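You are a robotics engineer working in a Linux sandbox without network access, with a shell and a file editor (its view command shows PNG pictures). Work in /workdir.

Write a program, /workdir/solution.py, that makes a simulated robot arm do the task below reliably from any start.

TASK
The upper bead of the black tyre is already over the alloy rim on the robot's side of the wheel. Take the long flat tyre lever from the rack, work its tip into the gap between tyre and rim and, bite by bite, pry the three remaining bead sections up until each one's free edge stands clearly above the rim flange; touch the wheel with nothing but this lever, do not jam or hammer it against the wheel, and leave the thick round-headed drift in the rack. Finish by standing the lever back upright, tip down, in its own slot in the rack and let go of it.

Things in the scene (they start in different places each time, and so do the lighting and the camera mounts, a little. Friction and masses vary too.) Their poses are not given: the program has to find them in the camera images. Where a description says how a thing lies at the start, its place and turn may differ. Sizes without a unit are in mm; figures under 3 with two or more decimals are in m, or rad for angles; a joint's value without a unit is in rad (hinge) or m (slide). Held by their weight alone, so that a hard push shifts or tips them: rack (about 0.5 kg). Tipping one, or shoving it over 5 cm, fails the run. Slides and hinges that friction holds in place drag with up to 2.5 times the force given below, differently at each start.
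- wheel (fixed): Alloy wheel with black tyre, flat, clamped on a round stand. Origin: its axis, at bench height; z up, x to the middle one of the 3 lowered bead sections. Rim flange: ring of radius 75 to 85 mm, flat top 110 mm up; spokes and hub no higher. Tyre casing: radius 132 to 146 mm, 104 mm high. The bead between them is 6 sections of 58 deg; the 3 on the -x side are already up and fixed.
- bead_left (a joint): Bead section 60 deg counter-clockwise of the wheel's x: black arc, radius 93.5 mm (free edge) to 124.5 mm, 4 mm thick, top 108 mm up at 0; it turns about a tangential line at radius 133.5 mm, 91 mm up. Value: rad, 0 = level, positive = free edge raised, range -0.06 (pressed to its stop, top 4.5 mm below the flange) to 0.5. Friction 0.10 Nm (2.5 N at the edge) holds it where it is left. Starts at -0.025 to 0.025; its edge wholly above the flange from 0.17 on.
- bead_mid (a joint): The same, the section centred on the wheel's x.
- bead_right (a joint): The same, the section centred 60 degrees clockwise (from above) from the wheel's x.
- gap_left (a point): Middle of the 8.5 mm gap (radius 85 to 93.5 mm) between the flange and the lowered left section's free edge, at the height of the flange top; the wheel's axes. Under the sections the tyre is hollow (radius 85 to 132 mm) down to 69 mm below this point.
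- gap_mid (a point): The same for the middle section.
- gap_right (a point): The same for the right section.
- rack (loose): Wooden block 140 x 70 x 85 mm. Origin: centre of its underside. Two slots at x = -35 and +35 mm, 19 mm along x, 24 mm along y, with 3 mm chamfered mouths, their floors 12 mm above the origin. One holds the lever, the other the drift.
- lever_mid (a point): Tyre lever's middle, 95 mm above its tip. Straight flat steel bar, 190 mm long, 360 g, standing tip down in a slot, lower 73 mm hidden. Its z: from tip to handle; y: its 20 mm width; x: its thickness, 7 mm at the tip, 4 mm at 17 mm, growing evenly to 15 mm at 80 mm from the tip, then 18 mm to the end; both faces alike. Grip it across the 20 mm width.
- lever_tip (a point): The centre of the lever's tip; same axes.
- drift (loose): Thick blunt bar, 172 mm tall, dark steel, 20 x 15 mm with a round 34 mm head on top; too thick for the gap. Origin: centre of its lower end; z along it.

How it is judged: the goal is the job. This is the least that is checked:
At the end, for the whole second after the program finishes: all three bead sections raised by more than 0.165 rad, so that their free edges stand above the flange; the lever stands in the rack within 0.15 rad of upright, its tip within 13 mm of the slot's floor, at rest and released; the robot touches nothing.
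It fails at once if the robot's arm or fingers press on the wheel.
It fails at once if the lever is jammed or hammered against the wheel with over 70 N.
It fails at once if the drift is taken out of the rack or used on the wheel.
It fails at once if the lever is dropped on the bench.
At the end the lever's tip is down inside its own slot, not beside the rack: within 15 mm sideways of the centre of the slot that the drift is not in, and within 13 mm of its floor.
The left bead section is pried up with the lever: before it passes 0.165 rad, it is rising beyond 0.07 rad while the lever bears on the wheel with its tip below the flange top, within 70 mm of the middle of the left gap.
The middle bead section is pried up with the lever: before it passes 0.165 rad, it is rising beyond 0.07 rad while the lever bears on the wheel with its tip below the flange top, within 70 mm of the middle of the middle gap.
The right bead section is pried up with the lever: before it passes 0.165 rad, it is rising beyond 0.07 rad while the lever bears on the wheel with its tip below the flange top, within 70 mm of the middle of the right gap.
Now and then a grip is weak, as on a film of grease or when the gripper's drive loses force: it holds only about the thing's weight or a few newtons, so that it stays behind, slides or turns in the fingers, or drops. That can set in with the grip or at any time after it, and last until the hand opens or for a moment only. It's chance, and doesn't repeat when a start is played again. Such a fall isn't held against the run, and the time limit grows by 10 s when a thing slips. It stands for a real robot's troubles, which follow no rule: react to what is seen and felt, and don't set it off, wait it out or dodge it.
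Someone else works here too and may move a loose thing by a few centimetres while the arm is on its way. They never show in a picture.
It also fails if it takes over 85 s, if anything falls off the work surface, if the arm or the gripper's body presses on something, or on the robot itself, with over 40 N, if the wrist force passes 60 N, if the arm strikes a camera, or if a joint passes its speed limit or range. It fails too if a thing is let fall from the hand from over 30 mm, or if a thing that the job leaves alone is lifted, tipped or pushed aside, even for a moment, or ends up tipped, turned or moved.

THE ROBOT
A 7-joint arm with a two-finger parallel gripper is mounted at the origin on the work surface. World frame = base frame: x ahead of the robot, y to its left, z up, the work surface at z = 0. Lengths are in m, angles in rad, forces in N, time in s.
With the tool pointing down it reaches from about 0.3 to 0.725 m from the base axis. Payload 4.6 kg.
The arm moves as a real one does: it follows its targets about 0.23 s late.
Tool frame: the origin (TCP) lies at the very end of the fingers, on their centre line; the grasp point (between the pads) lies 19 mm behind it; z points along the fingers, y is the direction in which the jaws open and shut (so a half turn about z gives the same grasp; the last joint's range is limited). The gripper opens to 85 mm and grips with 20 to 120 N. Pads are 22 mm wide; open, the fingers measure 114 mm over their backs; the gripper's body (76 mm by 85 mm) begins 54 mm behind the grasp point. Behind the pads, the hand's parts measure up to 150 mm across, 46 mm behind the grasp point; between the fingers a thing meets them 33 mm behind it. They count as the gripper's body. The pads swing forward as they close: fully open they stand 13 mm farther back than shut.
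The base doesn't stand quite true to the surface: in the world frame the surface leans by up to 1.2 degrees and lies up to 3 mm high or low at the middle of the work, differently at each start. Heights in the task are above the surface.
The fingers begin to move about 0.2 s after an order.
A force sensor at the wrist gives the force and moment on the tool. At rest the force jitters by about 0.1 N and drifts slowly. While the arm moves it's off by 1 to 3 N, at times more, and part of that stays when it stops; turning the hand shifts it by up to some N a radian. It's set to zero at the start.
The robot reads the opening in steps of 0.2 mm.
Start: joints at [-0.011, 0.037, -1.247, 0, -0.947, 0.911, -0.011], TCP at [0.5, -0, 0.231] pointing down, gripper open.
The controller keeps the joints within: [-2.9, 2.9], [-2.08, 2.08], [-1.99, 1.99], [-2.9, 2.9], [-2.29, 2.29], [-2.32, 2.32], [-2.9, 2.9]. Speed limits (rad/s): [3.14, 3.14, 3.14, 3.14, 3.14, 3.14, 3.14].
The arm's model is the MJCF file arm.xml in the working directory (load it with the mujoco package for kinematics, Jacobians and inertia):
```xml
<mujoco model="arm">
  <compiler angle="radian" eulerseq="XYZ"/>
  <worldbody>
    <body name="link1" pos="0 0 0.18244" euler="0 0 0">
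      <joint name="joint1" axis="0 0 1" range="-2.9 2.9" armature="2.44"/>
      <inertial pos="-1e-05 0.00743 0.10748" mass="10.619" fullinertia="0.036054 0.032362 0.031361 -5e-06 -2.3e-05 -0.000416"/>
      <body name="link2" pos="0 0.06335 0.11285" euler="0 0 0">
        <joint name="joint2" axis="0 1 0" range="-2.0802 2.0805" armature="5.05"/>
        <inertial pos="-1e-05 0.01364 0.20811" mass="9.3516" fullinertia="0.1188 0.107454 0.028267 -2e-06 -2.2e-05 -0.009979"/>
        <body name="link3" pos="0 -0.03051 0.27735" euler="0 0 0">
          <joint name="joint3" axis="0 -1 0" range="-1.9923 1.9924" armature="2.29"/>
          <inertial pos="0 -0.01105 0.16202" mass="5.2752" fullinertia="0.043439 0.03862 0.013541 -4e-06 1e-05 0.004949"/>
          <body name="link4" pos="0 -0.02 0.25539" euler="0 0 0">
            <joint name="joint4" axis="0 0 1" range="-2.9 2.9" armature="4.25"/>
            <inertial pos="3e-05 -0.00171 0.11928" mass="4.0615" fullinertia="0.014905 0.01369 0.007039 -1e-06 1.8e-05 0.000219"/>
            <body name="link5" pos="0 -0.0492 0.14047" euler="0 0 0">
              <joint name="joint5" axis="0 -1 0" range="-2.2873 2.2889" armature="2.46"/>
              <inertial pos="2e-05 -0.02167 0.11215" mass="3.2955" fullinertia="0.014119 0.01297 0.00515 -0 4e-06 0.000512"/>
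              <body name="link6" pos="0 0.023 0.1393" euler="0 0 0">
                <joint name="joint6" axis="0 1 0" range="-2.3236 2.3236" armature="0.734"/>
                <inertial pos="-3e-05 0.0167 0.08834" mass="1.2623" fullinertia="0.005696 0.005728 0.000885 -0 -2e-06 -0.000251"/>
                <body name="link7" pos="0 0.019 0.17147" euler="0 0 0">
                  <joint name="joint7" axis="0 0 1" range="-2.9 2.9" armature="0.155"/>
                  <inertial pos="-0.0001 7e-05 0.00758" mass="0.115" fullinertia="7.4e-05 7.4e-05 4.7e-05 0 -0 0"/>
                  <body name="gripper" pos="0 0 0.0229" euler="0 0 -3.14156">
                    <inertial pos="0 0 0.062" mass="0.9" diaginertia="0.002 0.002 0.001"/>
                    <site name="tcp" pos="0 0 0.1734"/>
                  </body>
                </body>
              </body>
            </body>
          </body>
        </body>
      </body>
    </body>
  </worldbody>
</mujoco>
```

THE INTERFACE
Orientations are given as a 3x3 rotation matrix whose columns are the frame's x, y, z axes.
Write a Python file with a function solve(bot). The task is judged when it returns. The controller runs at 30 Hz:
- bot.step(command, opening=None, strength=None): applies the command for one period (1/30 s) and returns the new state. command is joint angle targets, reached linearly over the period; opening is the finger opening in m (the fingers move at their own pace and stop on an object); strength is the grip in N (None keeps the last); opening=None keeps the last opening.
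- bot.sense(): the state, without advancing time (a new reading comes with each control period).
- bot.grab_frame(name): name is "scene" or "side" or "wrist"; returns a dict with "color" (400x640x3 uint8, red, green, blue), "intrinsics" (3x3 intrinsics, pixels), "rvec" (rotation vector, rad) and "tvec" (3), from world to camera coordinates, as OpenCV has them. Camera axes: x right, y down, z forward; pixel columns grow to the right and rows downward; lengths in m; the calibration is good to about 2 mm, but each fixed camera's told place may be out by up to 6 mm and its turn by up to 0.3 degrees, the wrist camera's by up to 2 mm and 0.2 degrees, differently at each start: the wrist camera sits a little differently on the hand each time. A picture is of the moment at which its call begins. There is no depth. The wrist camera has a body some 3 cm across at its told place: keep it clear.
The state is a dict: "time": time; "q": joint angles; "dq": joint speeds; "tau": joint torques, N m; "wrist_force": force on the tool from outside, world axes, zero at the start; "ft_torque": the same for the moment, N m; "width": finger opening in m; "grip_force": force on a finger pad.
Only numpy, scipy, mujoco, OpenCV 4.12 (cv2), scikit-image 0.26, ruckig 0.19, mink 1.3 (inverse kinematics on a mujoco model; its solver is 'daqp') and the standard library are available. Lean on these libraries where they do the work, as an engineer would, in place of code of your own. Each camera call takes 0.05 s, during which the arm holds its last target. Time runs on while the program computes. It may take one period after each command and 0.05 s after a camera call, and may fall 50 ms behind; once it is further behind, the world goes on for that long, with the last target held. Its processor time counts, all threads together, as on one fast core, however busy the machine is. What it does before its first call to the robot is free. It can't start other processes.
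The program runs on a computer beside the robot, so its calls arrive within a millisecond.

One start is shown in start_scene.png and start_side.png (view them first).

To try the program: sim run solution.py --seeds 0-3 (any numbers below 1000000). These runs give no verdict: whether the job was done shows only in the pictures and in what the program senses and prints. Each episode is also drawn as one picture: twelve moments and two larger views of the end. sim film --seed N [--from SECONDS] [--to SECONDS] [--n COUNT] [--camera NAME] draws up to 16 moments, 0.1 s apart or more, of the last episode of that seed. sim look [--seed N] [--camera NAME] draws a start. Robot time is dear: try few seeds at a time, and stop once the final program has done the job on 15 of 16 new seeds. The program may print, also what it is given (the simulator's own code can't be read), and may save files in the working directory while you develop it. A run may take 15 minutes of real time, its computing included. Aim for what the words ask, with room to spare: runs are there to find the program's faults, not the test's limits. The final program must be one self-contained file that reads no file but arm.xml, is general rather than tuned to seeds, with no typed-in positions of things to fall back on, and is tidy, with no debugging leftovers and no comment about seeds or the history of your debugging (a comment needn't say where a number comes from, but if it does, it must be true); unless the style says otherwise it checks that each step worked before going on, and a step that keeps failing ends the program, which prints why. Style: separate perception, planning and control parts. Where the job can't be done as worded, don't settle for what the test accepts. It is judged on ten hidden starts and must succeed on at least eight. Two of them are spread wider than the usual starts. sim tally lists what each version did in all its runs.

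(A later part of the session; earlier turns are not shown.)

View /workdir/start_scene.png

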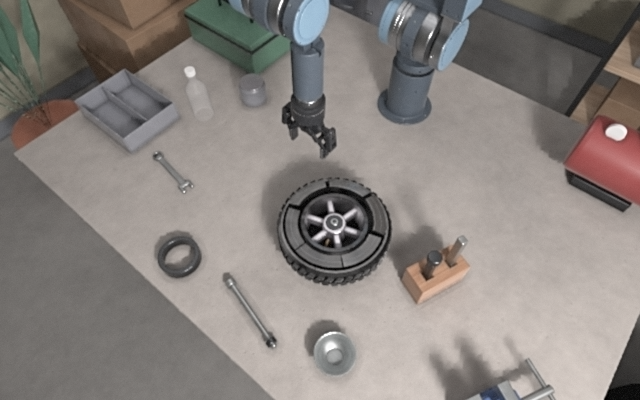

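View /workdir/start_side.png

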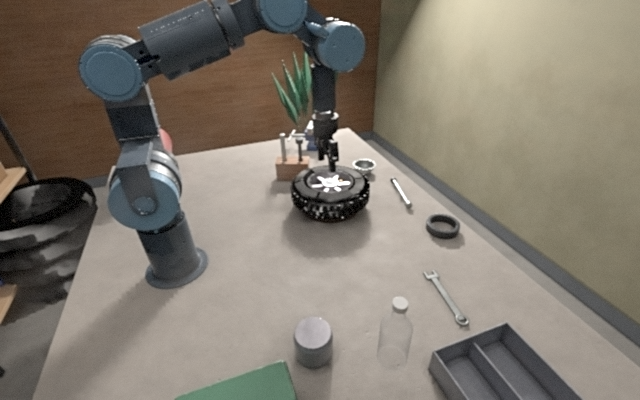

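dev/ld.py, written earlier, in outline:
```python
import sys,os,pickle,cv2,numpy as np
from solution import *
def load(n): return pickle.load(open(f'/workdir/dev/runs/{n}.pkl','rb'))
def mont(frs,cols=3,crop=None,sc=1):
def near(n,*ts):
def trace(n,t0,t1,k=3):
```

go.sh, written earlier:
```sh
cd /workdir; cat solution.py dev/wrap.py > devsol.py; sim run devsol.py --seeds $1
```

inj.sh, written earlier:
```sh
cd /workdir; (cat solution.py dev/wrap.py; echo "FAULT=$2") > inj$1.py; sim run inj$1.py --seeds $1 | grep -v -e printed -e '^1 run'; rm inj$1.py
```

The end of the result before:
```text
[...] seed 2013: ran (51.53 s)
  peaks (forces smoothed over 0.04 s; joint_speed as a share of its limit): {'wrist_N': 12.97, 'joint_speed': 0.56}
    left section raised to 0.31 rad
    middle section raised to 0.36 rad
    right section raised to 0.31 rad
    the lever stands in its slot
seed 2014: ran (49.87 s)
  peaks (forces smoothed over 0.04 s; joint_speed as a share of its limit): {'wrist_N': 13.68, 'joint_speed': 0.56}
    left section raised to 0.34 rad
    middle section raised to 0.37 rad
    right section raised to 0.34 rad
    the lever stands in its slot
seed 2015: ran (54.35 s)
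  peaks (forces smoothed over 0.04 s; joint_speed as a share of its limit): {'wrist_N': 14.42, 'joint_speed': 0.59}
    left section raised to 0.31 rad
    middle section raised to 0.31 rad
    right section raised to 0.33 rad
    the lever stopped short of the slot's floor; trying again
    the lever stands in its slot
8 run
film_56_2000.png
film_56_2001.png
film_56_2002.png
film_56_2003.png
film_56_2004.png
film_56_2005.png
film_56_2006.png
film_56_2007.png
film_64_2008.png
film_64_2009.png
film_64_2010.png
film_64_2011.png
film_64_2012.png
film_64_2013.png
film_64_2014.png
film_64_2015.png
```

```bash
cd /workdir; sim film --seed 2008 --from 25 --to 48 --n 16 --camera wrist; sim film --seed 2015 --from 43.5 --to 51 --n 8 --camera wrist; sh go.sh 2000,2015 | grep -v -e printed -e drawn
```

```text
picture: /workdir/pics/part_1_2008.png
picture: /workdir/pics/part_2_2015.png
seed 2000: ran (62.73 s)
  peaks (forces smoothed over 0.04 s; joint_speed as a share of its limit): {'wrist_N': 19.67, 'joint_speed': 0.59}
    1.5   wheel [ 0.4957 -0.1261  0.1161] 0.02 rack [0.4657 0.3641]
    10.5   grip 171.8 -0.031 2.0 (was 174.0 -0.008) n=3
    14.8   fulcrum r 84.2 dz -6.8
    21.4 left section raised to 0.32 rad
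    26.6   fulcrum r 84.0 dz -5.8
    32.9 middle section raised to 0.29 rad
    37.8   fulcrum r 84.0 dz -4.4
    44.1 right section raised to 0.29 rad
    47.2   grip 171.8 -0.030 2.0 (was 171.8 -0.031) n=3
    48.9 the rack has moved; trying again
    50.6   grip 171.8 -0.032 2.0 (was 171.8 -0.030) n=2
    52.4 the rack has moved; trying again
    54.0   grip 172.1 -0.031 2.0 (was 171.8 -0.032) n=2
    54.0 the rack's outline is unclear; trying again
    55.6   grip 171.8 -0.032 2.0 (was 172.1 -0.031) n=2
    61.4 the lever stands in its slot
    61.4 dev/runs/7844592.pkl given [1.1, 0.7, 1.5, 0.2, 0.5, 0.6]
seed 2015: ran (66.7 s)
  peaks (forces smoothed over 0.04 s; joint_speed as a share of its limit): {'wrist_N': 15.53, 'joint_speed': 0.59}
    1.0   wheel [ 0.5664 -0.0207  0.1094] 0.22 rack [0.5776 0.4294]
    9.2 the fingers have lost force; trying again
    15.8   grip 169.4 -0.075 1.0 (was 170.0 -0.068) n=3
    19.8   fulcrum r 84.2 dz -4.0
    26.0 left section raised to 0.30 rad
    30.7   fulcrum r 84.8 dz -3.2
    37.0 middle section raised to 0.30 rad
    41.7   fulcrum r 84.1 dz -1.4
    48.1 right section raised to 0.32 rad
    51.0   grip 168.2 -0.071 0.0 (was 169.4 -0.075) n=3
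    53.7 the lever stopped short of the slot's floor; trying again
    55.4   grip 169.4 -0.072 2.0 (was 168.2 -0.071) n=2
    58.0 the lever stopped short of the slot's floor; trying again
    59.7   grip 169.7 -0.068 0.0 (was 169.4 -0.072) n=2
    65.3 the lever stands in its slot
    65.3 dev/runs/7856316.pkl given [0.3, 0.6, 0.6, 0.4, 1.1, 0.6]
2 run
```

View /workdir/pics/part_1_2008.png

```bash
cd /workdir/dev; cat > t16.py <<'E'
from ld import *
ims=[]
for n,ts in((7844592,(3.4,4.3,47.2,48.1,54.0)),(7856316,(3,3.9,51,51.8,60.6))):
    F=load(n)['frames']; f=[f for f in F if f['tag'].startswith('locate')][0]; P=Picture(f); r0=find_rack(P,survey_bench(Picture(F[1]))[1],True); print(r0)
    for f in near(n,*ts):
        P=Picture(f); im=cv2.resize(f['color'][60:320,220:410,::-1],None,fx=2,fy=2,interpolation=cv2.INTER_CUBIC)
        try: r=find_rack(P,r0.top)
        except Setback as e: r=r0; print(e)
        print('%.1f'%f['time'],f['tag'],(r.top-r0.top)*1e3,'%.3f'%(r.heading-r0.heading),fit_rack(P,r)[1],'| from prior',(fit_rack(P,r0)[0].top-r0.top)*1e3,fit_rack(P,r0)[1],'free',fit_rack(P,r0,True)[0].top[2])
        for hx,hy,x in((.07,.035,0),(.0125,.015,.035),(.0125,.015,-.035)):
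            uv=P.project(np.array([r.at(x+a*hx,b*hy) for a,b in((1,1),(1,-1),(-1,-1),(-1,1))])); cv2.polylines(im,[((uv-[220,60]+.5)*2).astype(np.int32)],True,(0,255,0))
        ims.append(im)
cv2.imwrite('../m.png',np.vstack([np.hstack(ims[:5]),np.hstack(ims[5:])]))
trace(7856316,51.8,53.2,3)
E
python t16.py
```

View /workdir/m.png

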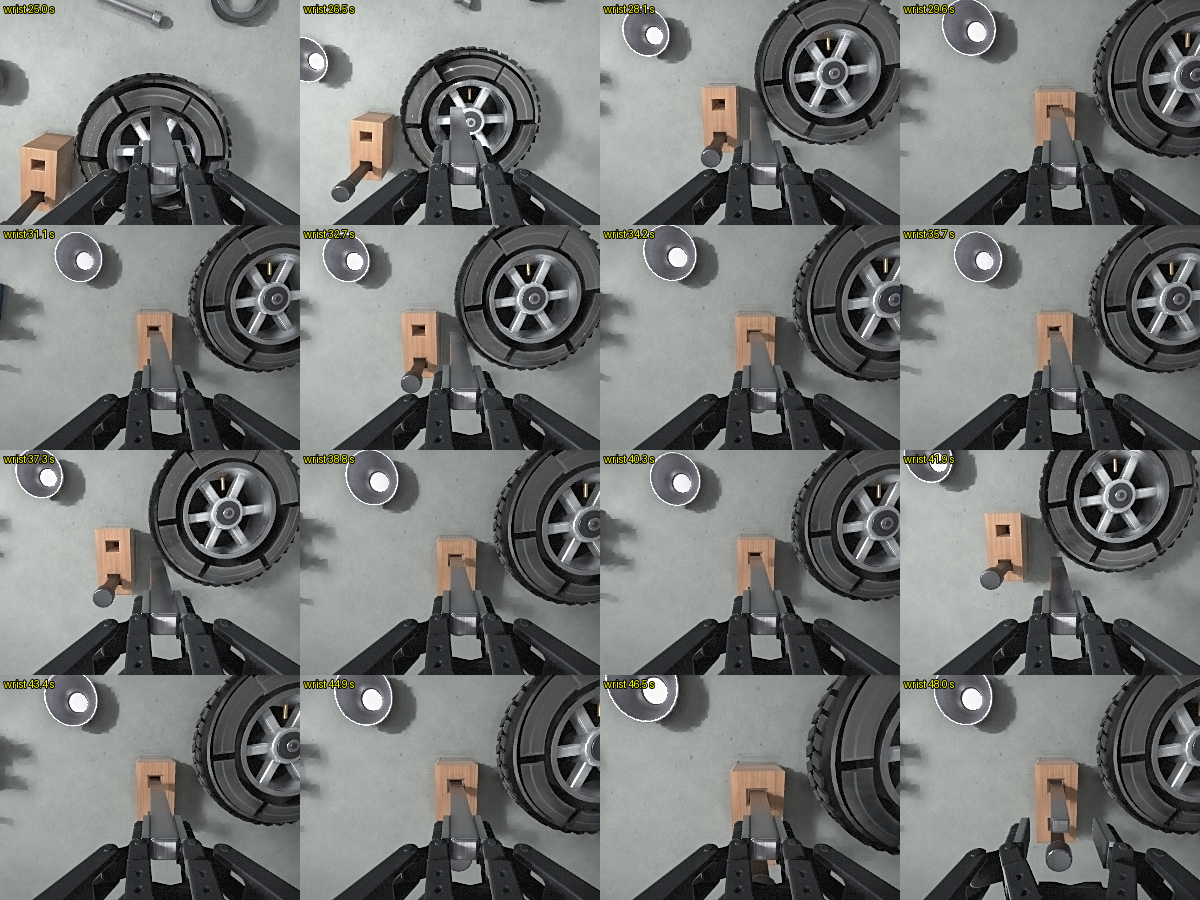

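```text
Rack(top=array([0.438, 0.355, 0.084]), heading=np.float64(-0.2201339260827098))
the rack's outline is unclear
3.7 locate_lever:789 [0. 0. 0.] 0.000 0.8095238095238095 | from prior [-0.033 -0.014  0.   ] 0.8095238095238095 free 0.08356927854095697
4.6 locate_lever:794 [-0.058 -0.583  0.   ] -0.000 0.6666666666666666 | from prior [-0.067 -0.586  0.   ] 0.6190476190476191 free 0.08379638288740349
the rack's outline is unclear
47.2 measure_beside_rack:1007 [0. 0. 0.] 0.000 0.8409090909090909 | from prior [ 0.389 -0.379  0.   ] 0.8409090909090909 free 0.08379274755308294
48.2 stow_lever:1022 [-4.517  1.163  0.   ] -0.002 0.4523809523809524 | from prior [0.525 0.    0.   ] 0.4523809523809524 free 0.08413377497497998
54.0 measure_beside_rack:1007 [-154.251   34.059    0.   ] 0.051 0.40476190476190477 | from prior [ 0.531 -0.421  0.   ] 0.875 free 0.08312320542963696
Rack(top=array([0.534, 0.423, 0.076]), heading=np.float64(0.16989985914539424))
3.1 locate_lever:789 [-0.007 -0.003  0.   ] 0.000 0.6428571428571429 | from prior [0.016 0.    0.   ] 0.6428571428571429 free 0.07582993173470419
3.7 locate_lever:794 [-0.3   -0.106  0.   ] 0.002 0.6428571428571429 | from prior [-0.293 -0.1    0.   ] 0.6428571428571429 free 0.07534080208108311
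51.0 measure_beside_rack:1007 [5.324 1.995 0.   ] 0.006 0.35714285714285715 | from prior [0.991 1.244 0.   ] 0.4523809523809524 free 0.07597934086656669
the rack's outline is unclear
51.8 stow_lever:1022 [0. 0. 0.] 0.000 0.4523809523809524 | from prior [1.047 0.894 0.   ] 0.4523809523809524 free 0.07619687157795185
60.6 stow_lever:1022 [-0.008  0.675  0.   ] 0.010 0.38095238095238093 | from prior [-0.018  0.679  0.   ] 0.38095238095238093 free 0.07574704025597445
51.80 stow_lever:1021 [573.5 430.5  88.4] [-0.5 -0.5 -0.2] [-0.1  0.1  1. ] w 18.6 g 117
51.95 lower_to:1047 [574.  431.5  88.4] [-0.   0.6  0. ] [ 0.   0.3 -0.8] w 18.6 g 117
52.05 lower_to:1047 [574.  431.5  88.4] [-0.1  0.5  1.7] [ 0.1  0.3 -1. ] w 18.6 g 117
52.15 lower_to:1047 [574.5 431.9  87.2] [0.4 0.9 2.5] [ 0.1  0.3 -0.9] w 18.6 g 117
52.25 lower_to:1047 [574.1 431.5  84.8] [0.1 0.5 2.2] [-0.   0.3 -0.7] w 18.6 g 117
52.35 lower_to:1047 [574.  431.2  82.7] [-0.   0.3  2. ] [ 0.   0.3 -0.6] w 18.6 g 117
52.45 lower_to:1047 [574.  431.1  80.6] [0.  0.1 1.9] [ 0.   0.3 -0.6] w 18.6 g 117
52.55 lower_to:1047 [574.  431.   78.6] [0.  0.  1.9] [ 0.   0.3 -0.7] w 18.6 g 117
52.65 lower_to:1047 [574.  431.   76.5] [ 0.  -0.   1.9] [ 0.   0.3 -0.7] w 18.6 g 117
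52.75 lower_to:1047 [574.  430.9  74.5] [ 0.  -0.   1.9] [ 0.   0.3 -0.6] w 18.6 g 117
52.85 lower_to:1047 [574.3 431.1  73. ] [ 0.1  0.1 -0.4] [-1.5  0.2 -1.7] w 18.6 g 118
52.95 rise_from_slot:1035 [573.7 430.6  72.1] [-0.3 -0.3 -1.9] [-0.4  0.3 -0.6] w 18.6 g 117
53.05 rise_from_slot:1035 [573.7 430.7  73.1] [-0.2 -0.3 -5.3] [-0.4  0.3  0.1] w 18.6 g 117
53.15 rise_from_slot:1035 [573.2 430.3  78.4] [-0.7 -0.6 -8.7] [-0.   0.4 -0.5] w 18.6 g 117
```

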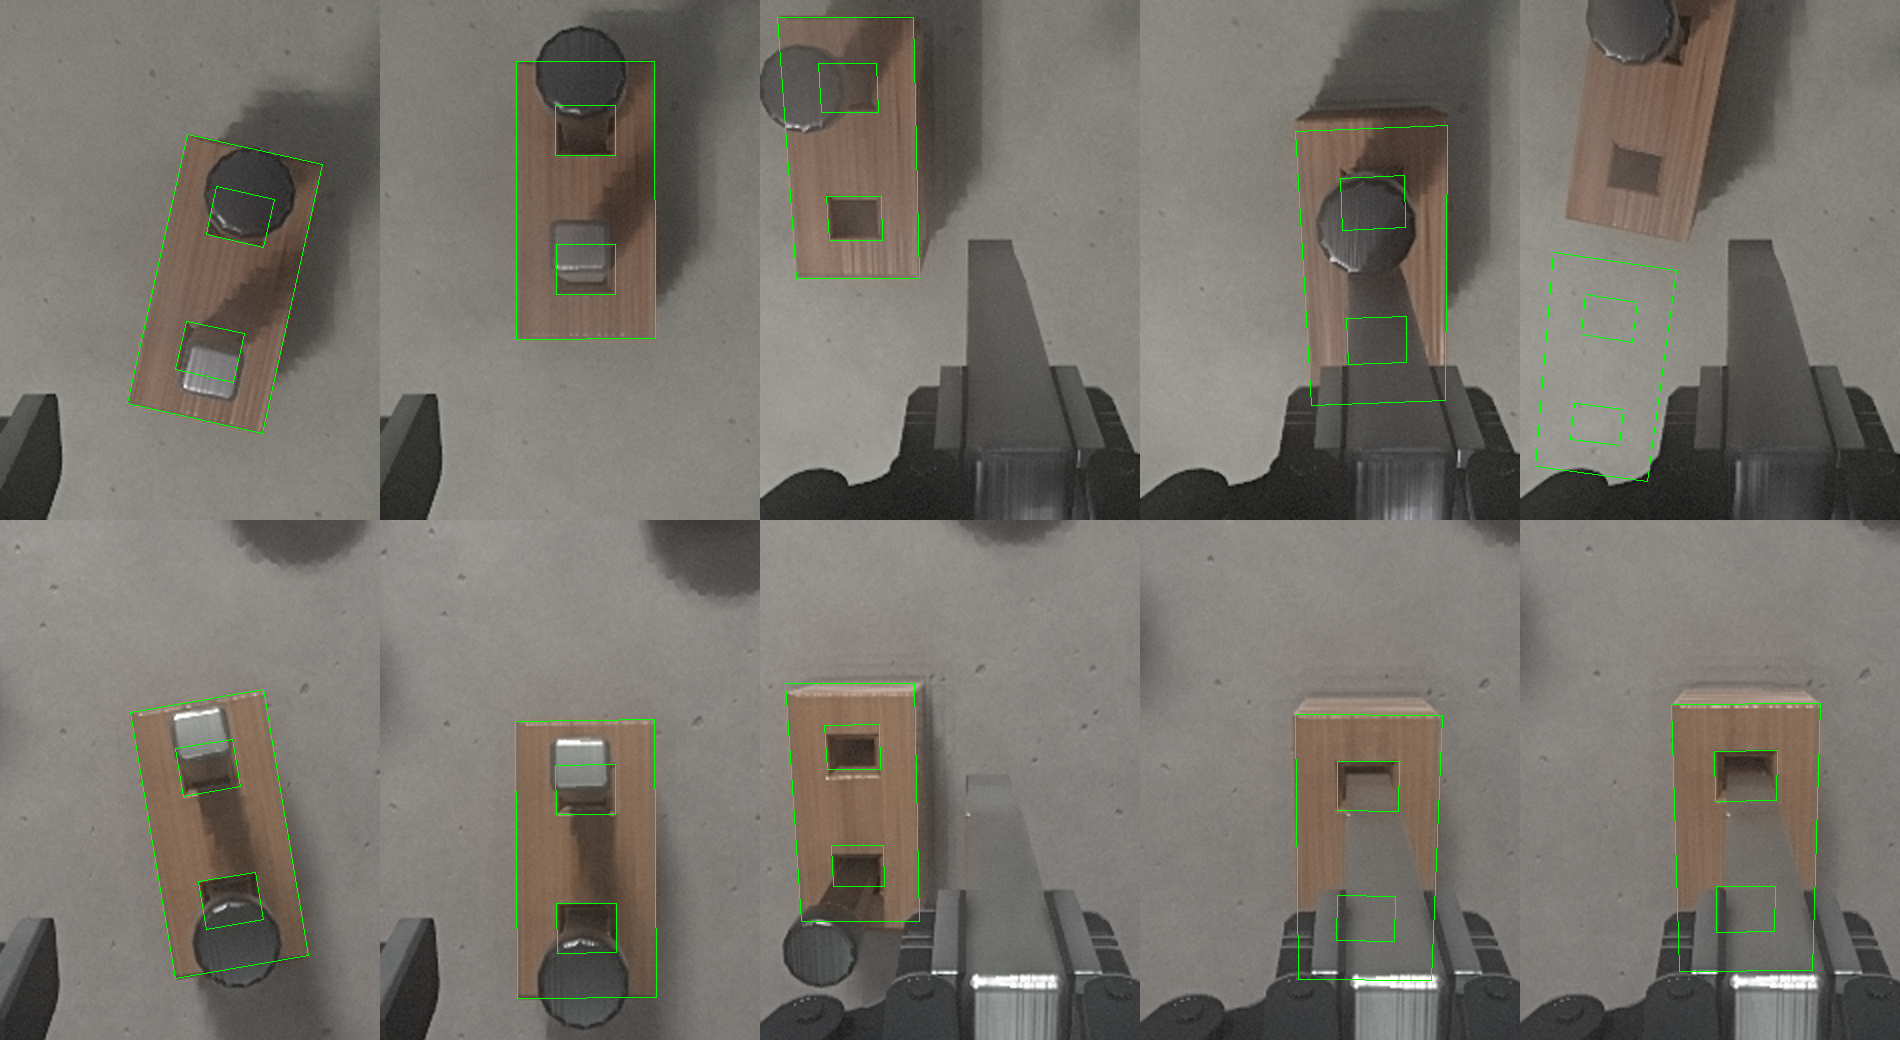

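```bash
cd /workdir/dev; cat > t17.py <<'E'
from ld import *
import glob
f=near(7844592,47.2)[0]; P=Picture(f); v,pts=P.plan_view(np.array([.438,.355,.084]),(.16,.16),.002)
w=(v[...,0]-v[...,2])/(v.sum(2)+30); o=wood_outline(v,pts); print(o.min(0),o.max(0),len(o)); print(np.percentile(w[60:100,70:90],[10,50,90]),np.median(w))
cv2.imwrite('../m.png',cv2.resize(np.hstack([v[...,::-1],np.repeat((w*1500).clip(0,255)[...,None],3,2),np.repeat((w>.11)[...,None]*255,3,2)]).astype(np.uint8),None,fx=3,fy=3))
R=[]
for fn in sorted(glob.glob('runs/[567]*.pkl')):
    F=load(fn[5:-4])['frames']; r=survey_bench(Picture(F[1]))[1]; P=Picture([f for f in F if f['tag'].startswith('locate')][0]); k=find_rack(P,r,True); out=[]
    for Q in (P,Picture(F[1])):
        v,_=Q.plan_view(k.top,(.012,.03),.002,k.heading); w=(v[...,0]-v[...,2])/(v.sum(2)+30); vb,_=Q.plan_view(k.top,(.16,.16),.004); wb=(vb[...,0]-vb[...,2])/(vb.sum(2)+30); out+=[np.median(w),np.median(wb)]
    R.append(out)
print(np.percentile(R,[0,10,50,100],axis=0))
E
python t17.py
```

View /workdir/m.png

```text
[0.426 0.311 0.084] [0.5   0.353 0.084] 331
[0.036 0.099 0.112] 0.019318463
[[0.11  0.003 0.06  0.008]
 [0.127 0.008 0.079 0.014]
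 [0.137 0.014 0.103 0.02 ]
 [0.155 0.027 0.142 0.031]]
```

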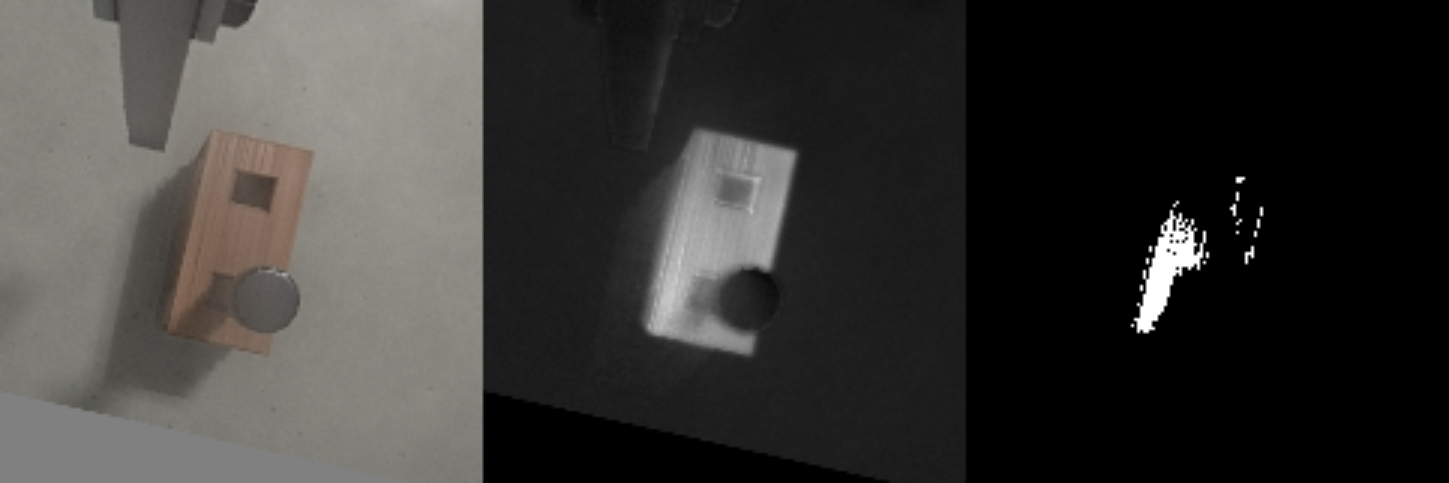

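```bash
cd /workdir && md5sum solution.py && cat -n solution.py | sed -n 1,560p
```

```bash
cd /workdir && cat -n solution.py | sed -n 560,1100p
```

```bash
cd /workdir && cat go.sh inj.sh dev/ld.py dev/t14.py dev/t16.py dev/t17.py; cat dev/wrap.py; ls dev/runs
```

```text
43c0184b6fe804e578a1d88e5ea0599c  solution.py
     1	"""Pry three tyre bead sections over the rim flange with the lever from the rack.
     2	
     3	Four parts: perception (pictures to poses), planning (poses to lever poses and
     4	paths), control (paths to joint targets, with force guards), and the job, which
     5	orders the steps and checks each of them.  Units are m, rad, N and s.
     6	"""
     7	from dataclasses import dataclass
     8	
     9	import cv2
    10	import mink
    11	import mujoco
    12	import numpy as np
    13	import ruckig
    14	from scipy.ndimage import gaussian_filter1d, map_coordinates
    15	from scipy.optimize import least_squares
    16	from scipy.spatial.transform import Rotation
    17	
    18	# Wheel
    19	FLANGE_RADIUS = 0.085
    20	FLANGE_HEIGHT = 0.110
    21	BEAD_EDGE_RADIUS = 0.0935
    22	BEAD_HINGE_RADIUS = 0.1335
    23	BEAD_HINGE_HEIGHT = 0.091
    24	BEAD_UNDERSIDE = 0.013          # above the hinge line
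    25	SECTIONS = {"left": np.pi / 3, "middle": 0.0, "right": -np.pi / 3}
    26	RAISED_ENOUGH = 0.23            # the edge clears the flange at 0.17
    27	
    28	# Rack and lever
    29	RACK_HALF = (0.070, 0.035)
    30	RACK_HEIGHT = 0.085
    31	SLOT_OFFSET = 0.035
    32	SLOT_DEPTH = 0.073
    33	LEVER_LENGTH = 0.190
    34	LEVER_ABOVE_RACK = LEVER_LENGTH - SLOT_DEPTH
    35	DRIFT_ABOVE_RACK = 0.172 - SLOT_DEPTH
    36	TIP_HALF = 0.0035
    37	
    38	# Hand
    39	PAD_CENTRE = np.array([0.0, 0.0, -0.019])       # in the tool frame
    40	GRIP_DEPTH = 0.024                              # lever left above the pad centre
    41	APPROACH_OPENING = 0.055
    42	GRIP_FORCE = 120.0
    43	
    44	DT = 1 / 30
    45	UP = np.array([0.0, 0.0, 1.0])
    46	DOWNWARD = np.diag([1.0, -1.0, -1.0])
    47	
    48	
    49	class Setback(Exception):
    50	    """A step did not work; the message says why."""
    51	
    52	
    53	class GripForceLow(Setback):
    54	    """The fingers press with less than the force ordered."""
    55	
    56	
    57	class GripGivesWay(Setback):
    58	    """The lever turns or slides in fingers that press as ordered."""
    59	
    60	
    61	class LeverLost(Setback):
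    62	    """The fingers have closed on nothing."""
    63	
    64	
    65	def rot_y(angle):
    66	    return Rotation.from_rotvec([0.0, angle, 0.0]).as_matrix()
    67	
    68	
    69	def rot_z(angle):
    70	    return Rotation.from_rotvec([0.0, 0.0, angle]).as_matrix()
    71	
    72	
    73	def radial(heading):
    74	    """Horizontal unit vector(s) at the given heading(s)."""
    75	    return np.stack([np.cos(heading), np.sin(heading), np.zeros_like(heading)], -1)
    76	
    77	
    78	def half_thickness(from_tip):
    79	    return np.interp(from_tip, [0.0, 0.017, 0.080], [0.007, 0.004, 0.015]) / 2
    80	
    81	
    82	@dataclass
    83	class Rack:
    84	    top: np.ndarray             # centre of the top face
    85	    heading: float
    86	
    87	    def at(self, x, y=0.0, z=0.0):
    88	        return self.top + rot_z(self.heading) @ [x, y, z]
    89	
    90	    def offset_from(self, other):
    91	        """The larger shift of its two ends, seen from above."""
    92	        return max(np.linalg.norm((self.at(x) - other.at(x))[:2])
    93	                   for x in (-RACK_HALF[0], RACK_HALF[0]))
    94	
    95	
    96	@dataclass
    97	class Grip:
    98	    """How the lever sits between the pads, as the wrist camera sees it."""
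    99	    reach: float = LEVER_LENGTH - GRIP_DEPTH    # pad centre to tip
   100	    pitch: float = 0.0                          # about the jaw axis
   101	    side: float = 0.0                           # along the jaw axis
   102	
   103	    @property
   104	    def tip(self):
   105	        return PAD_CENTRE + rot_y(self.pitch) @ [0.0, self.side, self.reach]
   106	
   107	    @property
   108	    def usable(self):
   109	        """Deep and straight enough to pry with."""
   110	        return self.reach < 0.178 and -0.10 < self.pitch < 0.05
   111	
   112	
   113	# --------------------------------------------------------------------------
   114	# Perception
   115	# --------------------------------------------------------------------------
   116	
   117	class Picture:
   118	    """One colour image with its camera's calibration."""
   119	
   120	    def __init__(self, frame):
   121	        self.rgb = frame["color"].astype(np.float32)
   122	        self.intrinsics = np.asarray(frame["intrinsics"], float)
   123	        self.rotation = cv2.Rodrigues(np.asarray(frame["rvec"], float))[0]
   124	        self.eye = -self.rotation.T @ np.ravel(frame["tvec"])
   125	        self.grey = cv2.transform(self.rgb, np.full((1, 3), 1 / 3))
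   126	
   127	    def project(self, points):
   128	        pixels = (points - self.eye) @ (self.intrinsics @ self.rotation).T
   129	        return pixels[..., :2] / pixels[..., 2:]
   130	
   131	    def sample(self, channel, points):
   132	        pixels = self.project(points)
   133	        return map_coordinates(channel, [pixels[..., 1], pixels[..., 0]], order=1, mode="nearest")
   134	
   135	    def slide_to_height(self, points, height):
   136	        """Move points along their sight lines to the given height(s)."""
   137	        rays = points - self.eye
   138	        return self.eye + rays * ((height - self.eye[2]) / rays[:, 2])[:, None]
   139	
   140	    def plan_view(self, centre, half_size, pitch, heading=0.0):
   141	        """A level patch as seen from above, and the world point of each pixel."""
   142	        x, y = np.meshgrid(*(np.arange(-h, h + pitch / 2, pitch) for h in half_size), indexing="ij")
   143	        points = centre + np.stack([x, y, np.zeros_like(x)], -1) @ rot_z(heading).T
   144	        pixels = self.project(points).astype(np.float32)
   145	        return cv2.remap(self.rgb, pixels, None, cv2.INTER_LINEAR, borderValue=(128,) * 3), points
   146	
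   147	    def falling_edges(self, channel, points, normals, reach):
   148	        """For each point, place and slope of the channel's sharpest fall along its normal."""
   149	        step = 0.00025
   150	        offsets = np.arange(-reach, reach + step / 2, step)
   151	        profiles = self.sample(channel, points[:, None] + offsets[:, None] * normals[:, None])
   152	        slopes = gaussian_filter1d(profiles, 0.0006 / step, axis=1, order=1, mode="nearest")
   153	        return points + offsets[slopes.argmin(1), None] * normals, -slopes.min(1)
   154	
   155	
   156	def best_match(image, points, template, method=cv2.TM_CCORR):
   157	    """World point and score of a template's best place in a plan view."""
   158	    scores = cv2.matchTemplate(image.astype(np.float32), template.astype(np.float32), method)
   159	    row, col = np.unravel_index(scores.argmax(), scores.shape)
   160	    return points[row + template.shape[0] // 2, col + template.shape[1] // 2], scores.max()
   161	
   162	
   163	def ring_template(pitch, positive, negative):
   164	    """Mean over one ring of radii minus the mean over a ring outside it."""
   165	    n = int(negative[1] / pitch) + 1
   166	    radius = pitch * np.hypot(*np.mgrid[-n:n + 1, -n:n + 1])
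   167	    inner, outer = ((radius > low) & (radius < high) for low, high in (positive, negative))
   168	    return inner / inner.sum() - outer / outer.sum()
   169	
   170	
   171	def wood_outline(view, points):
   172	    """Plan points of the wooden patch whose area is nearest to the rack's."""
   173	    red, green, blue = np.moveaxis(view, -1, 0)
   174	    mask = ((red - blue) > 0.11 * (view.sum(2) + 30)) & (green - blue > 0.15 * (red - blue))
   175	    pitch = np.linalg.norm(points[0, 1] - points[0, 0])
   176	    mask = cv2.morphologyEx(mask.astype(np.uint8), cv2.MORPH_OPEN, np.ones((2, 2)))
   177	    mask = cv2.morphologyEx(mask, cv2.MORPH_CLOSE, np.ones((int(0.015 / pitch) | 1,) * 2))
   178	    count, labels, stats, _ = cv2.connectedComponentsWithStats(mask)
   179	    if count < 2:
   180	        raise Setback("no wooden rack in the picture")
   181	    areas = stats[1:, cv2.CC_STAT_AREA] * pitch ** 2
   182	    return points[labels == 1 + np.abs(np.log(areas / (4 * np.prod(RACK_HALF)))).argmin()]
   183	
   184	
   185	def survey_bench(picture):
   186	    """Rough tops of the wheel and the rack, searched over the arm's reach.
   187	
   188	    Their sides show too, so each is sought in a plane part of the way up it.
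   189	    """
   190	    centre, half_size, pitch = np.array([0.5, 0.0, 0.0]), (0.4, 0.65), 0.005
   191	    view, points = picture.plan_view(centre + 0.65 * FLANGE_HEIGHT * UP, half_size, pitch)
   192	    dark = view.max(2) < 0.65 * np.median(view.max(2))
   193	    wheel, _ = best_match(dark, points, ring_template(pitch, (0.09, 0.14), (0.17, 0.19)))
   194	    view, points = picture.plan_view(centre + 0.7 * RACK_HEIGHT * UP, half_size, pitch)
   195	    distance = np.linalg.norm(points[..., :2], axis=2)
   196	    view[(distance < 0.28) | (distance > 0.82)] = 128
   197	    rack = wood_outline(view, points).mean(0)
   198	    return np.append(wheel[:2], FLANGE_HEIGHT), np.append(rack[:2], RACK_HEIGHT)
   199	
   200	
   201	def find_flange(picture, guess):
   202	    """Centre of the bright flange inside its dark gap, within 6 cm of the guess."""
   203	    pitch = 0.002
   204	    view, points = picture.plan_view(guess, (0.155, 0.155), pitch)
   205	    template = ring_template(pitch, (0.078, 0.084), (0.086, 0.092))
   206	    centre, share = fit_flange(picture, best_match(np.log(view.mean(2) + 10), points, template)[0])
   207	    if share < 0.55:
   208	        raise Setback("no rim flange in the picture")
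   209	    return centre
   210	
   211	
   212	def fit_flange(picture, centre):
   213	    """Refine the flange top's centre on its outer edge; also returns the share of edge found."""
   214	    normals = radial(np.radians(np.arange(0.0, 360.0, 2.0)))
   215	    for reach in (0.005, 0.0025):
   216	        edge, _ = picture.falling_edges(picture.grey, centre + FLANGE_RADIUS * normals, normals, reach)
   217	        fit = least_squares(
   218	            lambda c: np.linalg.norm(picture.slide_to_height(edge, c[2]) - c, axis=1) - FLANGE_RADIUS,
   219	            centre, loss="cauchy", f_scale=0.0004, x_scale=0.001)
   220	        centre = fit.x
   221	    return centre, np.mean(np.abs(fit.fun) < 0.0007)
   222	
   223	
   224	def wheel_heading(picture, centre):
   225	    """Direction of the middle lowered section: narrow gap, a seam 30 deg to each side."""
   226	    headings = np.radians(np.arange(-180.0, 180.0, 0.5))
   227	    rings = centre + radial(headings)[:, None] * np.linspace(0.097, 0.120, 24)[:, None]
   228	    polar = np.log(picture.sample(picture.grey, rings) + 10)
   229	    across = polar.mean(1)
   230	    seam = np.clip((np.roll(across, 5) + np.roll(across, -5)) / 2 - across, 0.0, 0.6)
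   231	    lowered = sum(np.roll(polar[:, :4].mean(1), k) for k in range(-178, 179)) / 357
   232	    score = np.roll(seam, 60) + np.roll(seam, -60) + 3 * (lowered - np.roll(lowered, 360))
   233	    score[radial(headings) @ centre < 0] = -np.inf      # the raised half faces the robot
   234	    return headings[score.argmax()]
   235	
   236	
   237	def bead_angle(picture, centre, heading):
   238	    """A section's angle, from its free edge as seen from inside the rim."""
   239	    angles = np.arange(-0.08, 0.52, 0.004)[:, None]
   240	    along = np.radians(np.r_[-25.0:-8.0, 9.0:26.0])     # the lever hides the middle
   241	
   242	    def brightness(radius):
   243	        arm = BEAD_HINGE_RADIUS - radius * np.cos(along)
   244	        x = BEAD_HINGE_RADIUS - arm * np.cos(angles) + BEAD_UNDERSIDE * np.sin(angles)
   245	        z = BEAD_HINGE_HEIGHT + arm * np.sin(angles) + BEAD_UNDERSIDE * np.cos(angles)
   246	        local = np.stack(np.broadcast_arrays(x, radius * np.sin(along), z - FLANGE_HEIGHT), -1)
   247	        return np.log(picture.sample(picture.grey, centre + local @ rot_z(heading).T) + 10)
   248	
   249	    contrast = brightness(BEAD_EDGE_RADIUS + 0.0008) - brightness(BEAD_EDGE_RADIUS - 0.0008)
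   250	    return angles[np.median(contrast, axis=1).argmax(), 0]
   251	
   252	
   253	def rack_outline(eye):
   254	    """Points and outward normals round the rack's top, in its own frame.
   255	
   256	    Also returns each point's drop to the lower edge of a side face that shows
   257	    from the eye; the wood's colour may end at either edge of such a face.
   258	    """
   259	    points, normals = [], []
   260	    for axis in (0, 1):
   261	        run = np.arange(0.005 - RACK_HALF[1 - axis], RACK_HALF[1 - axis] - 0.004, 0.003)
   262	        for normal in (-np.eye(3)[axis], np.eye(3)[axis]):
   263	            points.append(RACK_HALF[axis] * normal + np.outer(run, np.eye(3)[1 - axis]))
   264	            normals.append(np.tile(normal, (len(run), 1)))
   265	    points, normals = np.vstack(points), np.vstack(normals)
   266	    return points, normals, RACK_HEIGHT * (((eye - points) * normals).sum(1) > 0)
   267	
   268	
   269	def fit_rack(picture, rack, free_height=False):
   270	    """Refine a rack pose on its outline; also returns the share of outline found."""
   271	    warmth = picture.rgb[..., 0] - picture.rgb[..., 2]
   272	    height = rack.top[2]
   273	    for reach in (0.014, 0.005, 0.003):
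   274	        turn = rot_z(rack.heading)
   275	        points, normals, drop = rack_outline(turn.T @ (picture.eye - rack.top))
   276	        rim, outward = rack.top + points @ turn.T, normals @ turn.T
   277	        upper, fall = picture.falling_edges(warmth, rim, outward, reach)
   278	        lower, lower_fall = picture.falling_edges(warmth, rim - np.outer(drop, UP), outward, reach)
   279	        edge = np.where((fall > 0.6 * lower_fall)[:, None], upper, lower)
   280	        clear = np.maximum(fall, lower_fall) > 0.25 * np.percentile(fall, 75)
   281	
   282	        def misfit(pose):
   283	            centre = np.append(pose[:2], pose[3] if free_height else height)
   284	            local = [(picture.slide_to_height(edge, z) - centre) @ rot_z(pose[2])
   285	                     for z in (centre[2], centre[2] - drop)]
   286	            as_upper, as_lower = ((np.array(local) - points) * normals).sum(2)
   287	            return np.where(np.abs(as_upper) <= np.abs(as_lower), as_upper, as_lower) * clear
   288	
   289	        start = [*rack.top[:2], rack.heading, rack.top[2]][:3 + free_height]
   290	        fit = least_squares(misfit, start, loss="cauchy", f_scale=0.0006,
   291	                            x_scale=[0.001, 0.001, 0.01, 0.001][:len(start)], max_nfev=15)
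   292	        rack = Rack(np.append(fit.x[:2], fit.x[3] if free_height else height), fit.x[2])
   293	    found, ends = clear & (np.abs(fit.fun) < 0.001), normals[:, 0] != 0
   294	    return rack, min(found[ends].mean(), found[~ends].mean())
   295	
   296	
   297	def find_rack(picture, near, free_height=False):
   298	    """The rack's pose within some 8 cm of a point at the height of its top."""
   299	    outline = wood_outline(*picture.plan_view(near, (0.16, 0.16), 0.002))
   300	    centre, (length, width), angle = cv2.minAreaRect(outline[:, :2].astype(np.float32))
   301	    heading = (np.radians(angle + 90 * (width > length)) + np.pi / 2) % np.pi - np.pi / 2
   302	    # Side faces widen the patch towards the camera: start from its far edges.
   303	    turn = rot_z(heading)[:2, :2]
   304	    excess = np.maximum(np.sort([length, width])[::-1] / 2 - RACK_HALF, 0.0)
   305	    centre = centre - turn @ (excess * np.sign((picture.eye[:2] - centre) @ turn))
   306	    rack, share = fit_rack(picture, Rack(np.append(centre, near[2]), heading), free_height)
   307	    if share < 0.3 or abs(rack.top[2] - near[2]) > 0.025:
   308	        raise Setback("the rack's outline is unclear")
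   309	    return rack
   310	
   311	
   312	def find_lever_top(picture, rack, slot_x):
   313	    """Centre and match score of a small bright steel rectangle above a slot."""
   314	    view, points = picture.plan_view(rack.at(slot_x, 0.0, LEVER_ABOVE_RACK), (0.030, 0.022),
   315	                                     0.0005, rack.heading)
   316	    template = np.pad(np.ones((29, 35)), 6)     # the flat of the end, inside its bevel
   317	    return best_match(np.minimum(view[..., 2], 150), points, template, cv2.TM_CCOEFF_NORMED)
   318	
   319	
   320	def lever_slot(picture, rack):
   321	    """Which slot holds the lever: a bright rectangle here, the drift's dark disc there."""
   322	    def drift_score(slot_x):
   323	        view, points = picture.plan_view(rack.at(slot_x, 0.0, DRIFT_ABOVE_RACK), (0.036, 0.030),
   324	                                         0.001, rack.heading)
   325	        outside = np.hypot(*np.mgrid[-21:22, -21:22]) > 17
   326	        return best_match(view[..., 0], points, outside, cv2.TM_CCOEFF_NORMED)[1]
   327	
   328	    return max((-SLOT_OFFSET, SLOT_OFFSET),
   329	               key=lambda x: find_lever_top(picture, rack, x)[1] + drift_score(-x))
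   330	
   331	
   332	class HandView:
   333	    """A wrist picture that scores guesses (reach, pitch, side) of the held lever."""
   334	    ACROSS = np.linspace(-0.007, 0.007, 8)
   335	    ALONG = np.linspace(0.004, 0.060, 10)
   336	
   337	    def __init__(self, picture, tool_position, tool_rotation):
   338	        self.picture, self.position, self.rotation = picture, tool_position, tool_rotation
   339	        smooth = cv2.GaussianBlur(picture.rgb, (0, 0), 0.6)
   340	        self.du = cv2.Sobel(smooth, -1, 1, 0, scale=1 / 8)
   341	        self.dv = cv2.Sobel(smooth, -1, 0, 1, scale=1 / 8)
   342	
   343	    def _evidence(self, gradient, guesses, from_tip, x, y):
   344	        """0 to 1: how clearly an edge runs through these points of the lever."""
   345	        reach, pitch, side = guesses.T[..., None]
   346	        sin, cos, z = np.sin(pitch), np.cos(pitch), reach - from_tip
   347	        local = np.stack(np.broadcast_arrays(z * sin + x * cos, side + y, z * cos - x * sin), -1)
   348	        pixels = self.picture.project(self.position + (PAD_CENTRE + local) @ self.rotation.T)
   349	        values = cv2.remap(gradient, pixels.astype(np.float32), None, cv2.INTER_LINEAR)
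   350	        strength = np.abs(values.mean(1)).mean(1)
   351	        return strength / (strength + 2.5)
   352	
   353	    def top_score(self, guesses):
   354	        return (self._evidence(self.dv, guesses, LEVER_LENGTH, -0.0085, self.ACROSS)
   355	                + 0.5 * self._evidence(self.dv, guesses, LEVER_LENGTH - 0.0005, 0.0085, self.ACROSS))
   356	
   357	    def tip_score(self, guesses):
   358	        score = self._evidence(self.dv, guesses, 0.0, TIP_HALF, self.ACROSS)
   359	        for y in (-0.0097, 0.0097):     # the long edges run up to the tip and stop there
   360	            score += 0.5 * self._evidence(self.du, guesses, self.ALONG, half_thickness(self.ALONG), y)
   361	            score -= 0.35 * self._evidence(self.du, guesses, -0.005 - self.ALONG, TIP_HALF, y)
   362	        # The lever's face is smooth: an edge across it speaks against the guess.
   363	        inside = [self._evidence(self.dv, guesses + [0.0, -turn, 0.0], 0.0, TIP_HALF, self.ACROSS[1:-1])
   364	                  for turn in np.arange(0.016, 0.06, 0.008)]
   365	        return score - 0.8 * np.max(inside, axis=0)
   366	
   367	
   368	def grip_guesses(reach, pitch, side):
   369	    return np.stack(np.meshgrid(reach, pitch, side), -1).reshape(-1, 3)
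   370	
   371	
   372	def measure_reach(views, grip):
   373	    """Pad centre to tip, from the lever's top end alone."""
   374	    guesses = grip_guesses(np.arange(0.155, 0.205, 0.0003), grip.pitch, grip.side)
   375	    score = np.mean([view.top_score(guesses) for view in views], axis=0)
   376	    return guesses[(score + 0.1 * (np.abs(guesses[:, 0] - grip.reach) < 0.003)).argmax(), 0]
   377	
   378	
   379	def measure_grip(views, expected):
   380	    """The grip that fits all views: the lever's edges stay put while backgrounds change."""
   381	    grip, pitches = expected, np.arange(-0.33, 0.33, 0.004)     # beyond, the fingers hide the tip
   382	    for _ in range(2):
   383	        guesses = grip_guesses(measure_reach(views, grip), pitches, np.linspace(-0.004, 0.004, 9))
   384	        score = np.mean([view.tip_score(guesses) for view in views], axis=0)
   385	        grip = Grip(*guesses[(score + 0.08 * (np.abs(guesses[:, 1] - expected.pitch) < 0.015)).argmax()])
   386	        pitches = grip.pitch + np.linspace(-0.045, 0.045, 61)
   387	    return grip
   388	
   389	
   390	def lever_unmoved(view, grip):
   391	    """Whether the lever's top end still shows where the grip says it is."""
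   392	    guesses = grip_guesses(grip.reach + np.linspace(-0.0025, 0.0025, 17), grip.pitch, grip.side)
   393	    return view.top_score(guesses).max() > 0.8
   394	
   395	
   396	# --------------------------------------------------------------------------
   397	# Planning
   398	# --------------------------------------------------------------------------
   399	
   400	def pointing_down(heading, tilt=0.0):
   401	    """Orientation with z down and x at the heading; tilt swings z towards x."""
   402	    return rot_z(heading) @ rot_y(-tilt) @ DOWNWARD
   403	
   404	
   405	def straight_path(start, end):
   406	    """Path from 0 to 1 between two poses, and its length (turning counts too)."""
   407	    (p0, r0), (p1, r1) = start, end
   408	    turn = Rotation.from_matrix(r0.T @ r1).as_rotvec()
   409	    length = max(np.linalg.norm(p1 - p0), 0.22 * np.linalg.norm(turn), 1e-5)
   410	    return lambda u: (p0 + u * (p1 - p0), r0 @ Rotation.from_rotvec(u * turn).as_matrix()), length
   411	
   412	
   413	def time_profile(speed, acceleration):
   414	    """Jerk-limited timing of a path from 0 to 1."""
   415	    request, trajectory = ruckig.InputParameter(1), ruckig.Trajectory(1)
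   416	    request.current_position, request.target_position = [0.0], [1.0]
   417	    request.max_velocity, request.max_acceleration = [speed], [acceleration]
   418	    request.max_jerk = [8 * acceleration]
   419	    ruckig.Ruckig(1).calculate(request, trajectory)
   420	    return trajectory
   421	
   422	
   423	def camera_above(point, heading, mount):
   424	    """Tool pose that has the wrist camera look straight down from a point."""
   425	    offset, axis = mount
   426	    rotation = pointing_down(heading, np.arctan2(-axis[0], axis[2]))
   427	    return point - rotation @ offset, rotation
   428	
   429	
   430	def grasp_plan(rack, slot_x, lever_top):
   431	    """Tool pose on the lever's handle, the grip that gives, and the lever's axis.
   432	
   433	    The lever leans on the mouth of its slot.  The hand follows that lean only
   434	    when it is towards the robot, since the other way would cost reach.
   435	    """
   436	    overhang = (lever_top - rack.at(slot_x)) @ radial(rack.heading)
   437	    lean = (overhang - np.clip(overhang, -0.0026, 0.0026)) / LEVER_ABOVE_RACK
   438	    axis = -pointing_down(rack.heading, -lean)[:, 2]
   439	    hand_tilt = max(-lean, 0.0)
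   440	    rotation = pointing_down(rack.heading, hand_tilt)
   441	    position = lever_top - GRIP_DEPTH * axis - rotation @ PAD_CENTRE
   442	    return (position, rotation), Grip(pitch=-lean - hand_tilt), axis
   443	
   444	
   445	def beside_rack(rack, slot_x, wheel):
   446	    """Lever pose over bare bench between rack and wheel, with the rack in view."""
   447	    side = np.sign((wheel - rack.top) @ radial(rack.heading + np.pi / 2))
   448	    return rack.at(slot_x, 0.072 * side, 0.060), pointing_down(rack.heading)
   449	
   450	
   451	class Bite:
   452	    """Lever poses for one section, about the flange's outer corner as fulcrum."""
   453	    TILT = np.radians(35.0)     # more would fold the arm against its limits
   454	    FIRST_DEPTH = 0.034         # the blade still fits the gap upright
   455	    FULL_DEPTH = 0.048
   456	    LIFT_DEPTH = 0.038
   457	    LIFT = 0.0150               # lever's centre line off the fulcrum at the end
   458	    EXIT_LIFT = 0.0105          # lets the tip pass between flange and raised edge
   459	
   460	    def __init__(self, fulcrum, heading):
   461	        self.fulcrum, self.heading = fulcrum, heading
   462	
   463	    def pose(self, tilt, depth, lift):
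   464	        rotation = pointing_down(self.heading, tilt)
   465	        return self.fulcrum + rotation @ [lift, 0.0, depth], rotation
   466	
   467	    def inserted(self):
   468	        return self.pose(0.0, self.FIRST_DEPTH, TIP_HALF + 0.0003)
   469	
   470	    def rock(self, u):
   471	        """Swing the handle over the hub, bearing on the flange."""
   472	        return self.pose(u * self.TILT, self.FIRST_DEPTH, TIP_HALF + 0.0003 * max(1 - 4 * u, 0))
   473	
   474	    def feed(self, u):
   475	        """Slide the thickening blade in over the fulcrum."""
   476	        depth = self.FIRST_DEPTH + u * (self.FULL_DEPTH - self.FIRST_DEPTH)
   477	        return self.pose(self.TILT, depth, half_thickness(depth))
   478	
   479	    def lifted(self, extra):
   480	        return self.pose(self.TILT, self.LIFT_DEPTH, self.LIFT + extra)
   481	
   482	    def exit(self, u):
   483	        """Ease off the bead, then draw the lever out along its length."""
   484	        lift = self.EXIT_LIFT + (self.LIFT - self.EXIT_LIFT) * max(1 - 2 * u, 0)
   485	        return self.pose(self.TILT, self.LIFT_DEPTH - u * (self.LIFT_DEPTH + 0.010), lift)
   486	
   487	    def upright_from(self, pose):
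   488	        """The pose in which a lever caught mid-bite stands upright and loose in the gap."""
   489	        depth = (pose[0] - self.fulcrum) @ pose[1][:, 2]
   490	        return self.pose(0.0, min(depth, self.FIRST_DEPTH), TIP_HALF + 0.0012)
   491	
   492	
   493	# --------------------------------------------------------------------------
   494	# Control
   495	# --------------------------------------------------------------------------
   496	
   497	class Arm:
   498	    """Moves the working point: the TCP, or the lever's tip while it is held."""
   499	    LEAD = 0.125                # cancels the slower part of the servo lag
   500	    JOINT_SPEED = 1.7           # paths slow down to keep below this
   501	    SENSOR_TO_TCP = 0.1734
   502	    WEIGHT_MOMENT = (0.70, 1.48)                # N m when level: empty, with lever
   503	    GIVE = np.array([0.003, 0.001, 0.0])        # m/s per N along the lever's axes
   504	
   505	    def __init__(self, bot):
   506	        self.bot = bot
   507	        model = mujoco.MjModel.from_xml_path("arm.xml")
   508	        self.model, self.data = model, mujoco.MjData(model)
   509	        self.configuration = mink.Configuration(model)
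   510	        self.pose_task = mink.FrameTask("tcp", "site", position_cost=1.0, orientation_cost=0.3)
   511	        self.posture_task = mink.PostureTask(model, 2e-3 * np.array([1, 1, 2.4, 1, 1, 0.8, 0.3]))
   512	        self.limits = [mink.ConfigurationLimit(model, min_distance_from_limits=0.06),
   513	                       mink.VelocityLimit(model, {f"joint{i}": 1.15 for i in range(1, 8)})]
   514	        self.state = bot.sense()
   515	        self.q = np.array(self.state["q"])
   516	        self.posture_task.set_target(self.q)
   517	        self.joint_speed = 0.0
   518	        self.given = np.zeros(3)
   519	        self.needs_firm_grip = False
   520	        self.recent = [self.state]
   521	        self.hold(None)
   522	        self.tare()
   523	
   524	    # Kinematics
   525	
   526	    def tool_pose(self, q=None):
   527	        self.data.qpos[:] = self.state["q"] if q is None else q
   528	        mujoco.mj_kinematics(self.model, self.data)
   529	        return self.data.site_xpos[0].copy(), self.data.site_xmat[0].reshape(3, 3).copy()
   530	
   531	    def pose(self, q=None):
   532	        position, rotation = self.tool_pose(q)
   533	        return position + rotation @ self.offset, rotation @ self.turn
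   534	
   535	    def hold(self, grip):
   536	        """Make the tip of the lever in this grip (None: the TCP) the working point."""
   537	        self.grip = grip
   538	        self.offset, self.turn = (grip.tip, rot_y(grip.pitch)) if grip else (np.zeros(3), np.eye(3))
   539	        self.target = self.pose(self.q)
   540	
   541	    # Force
   542	
   543	    def _wrench(self, state):
   544	        axis = self.tool_pose(state["q"])[1][:, 2]
   545	        weight = self.WEIGHT_MOMENT[self.grip is not None] * np.cross(UP, axis)
   546	        return np.array([state["wrist_force"], state["ft_torque"] - weight])
   547	
   548	    def tare(self):
   549	        self.zero = np.mean([self._wrench(state) for state in self.recent], axis=0)
   550	
   551	    def load(self):
   552	        """Force on the working point; sideways from the moment, which drifts less."""
   553	        force, moment = self._wrench(self.state) - self.zero
   554	        axis = self.tool_pose()[1][:, 2]
   555	        return np.cross(moment, axis) / (self.SENSOR_TO_TCP + self.offset[2]) + axis * (axis @ force)
   556	
   557	    def presses_firmly(self):
   558	        return max(state["grip_force"] for state in self.recent[-2:]) > 0.75 * GRIP_FORCE
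   559	
   560	    def over(self, limit):
```

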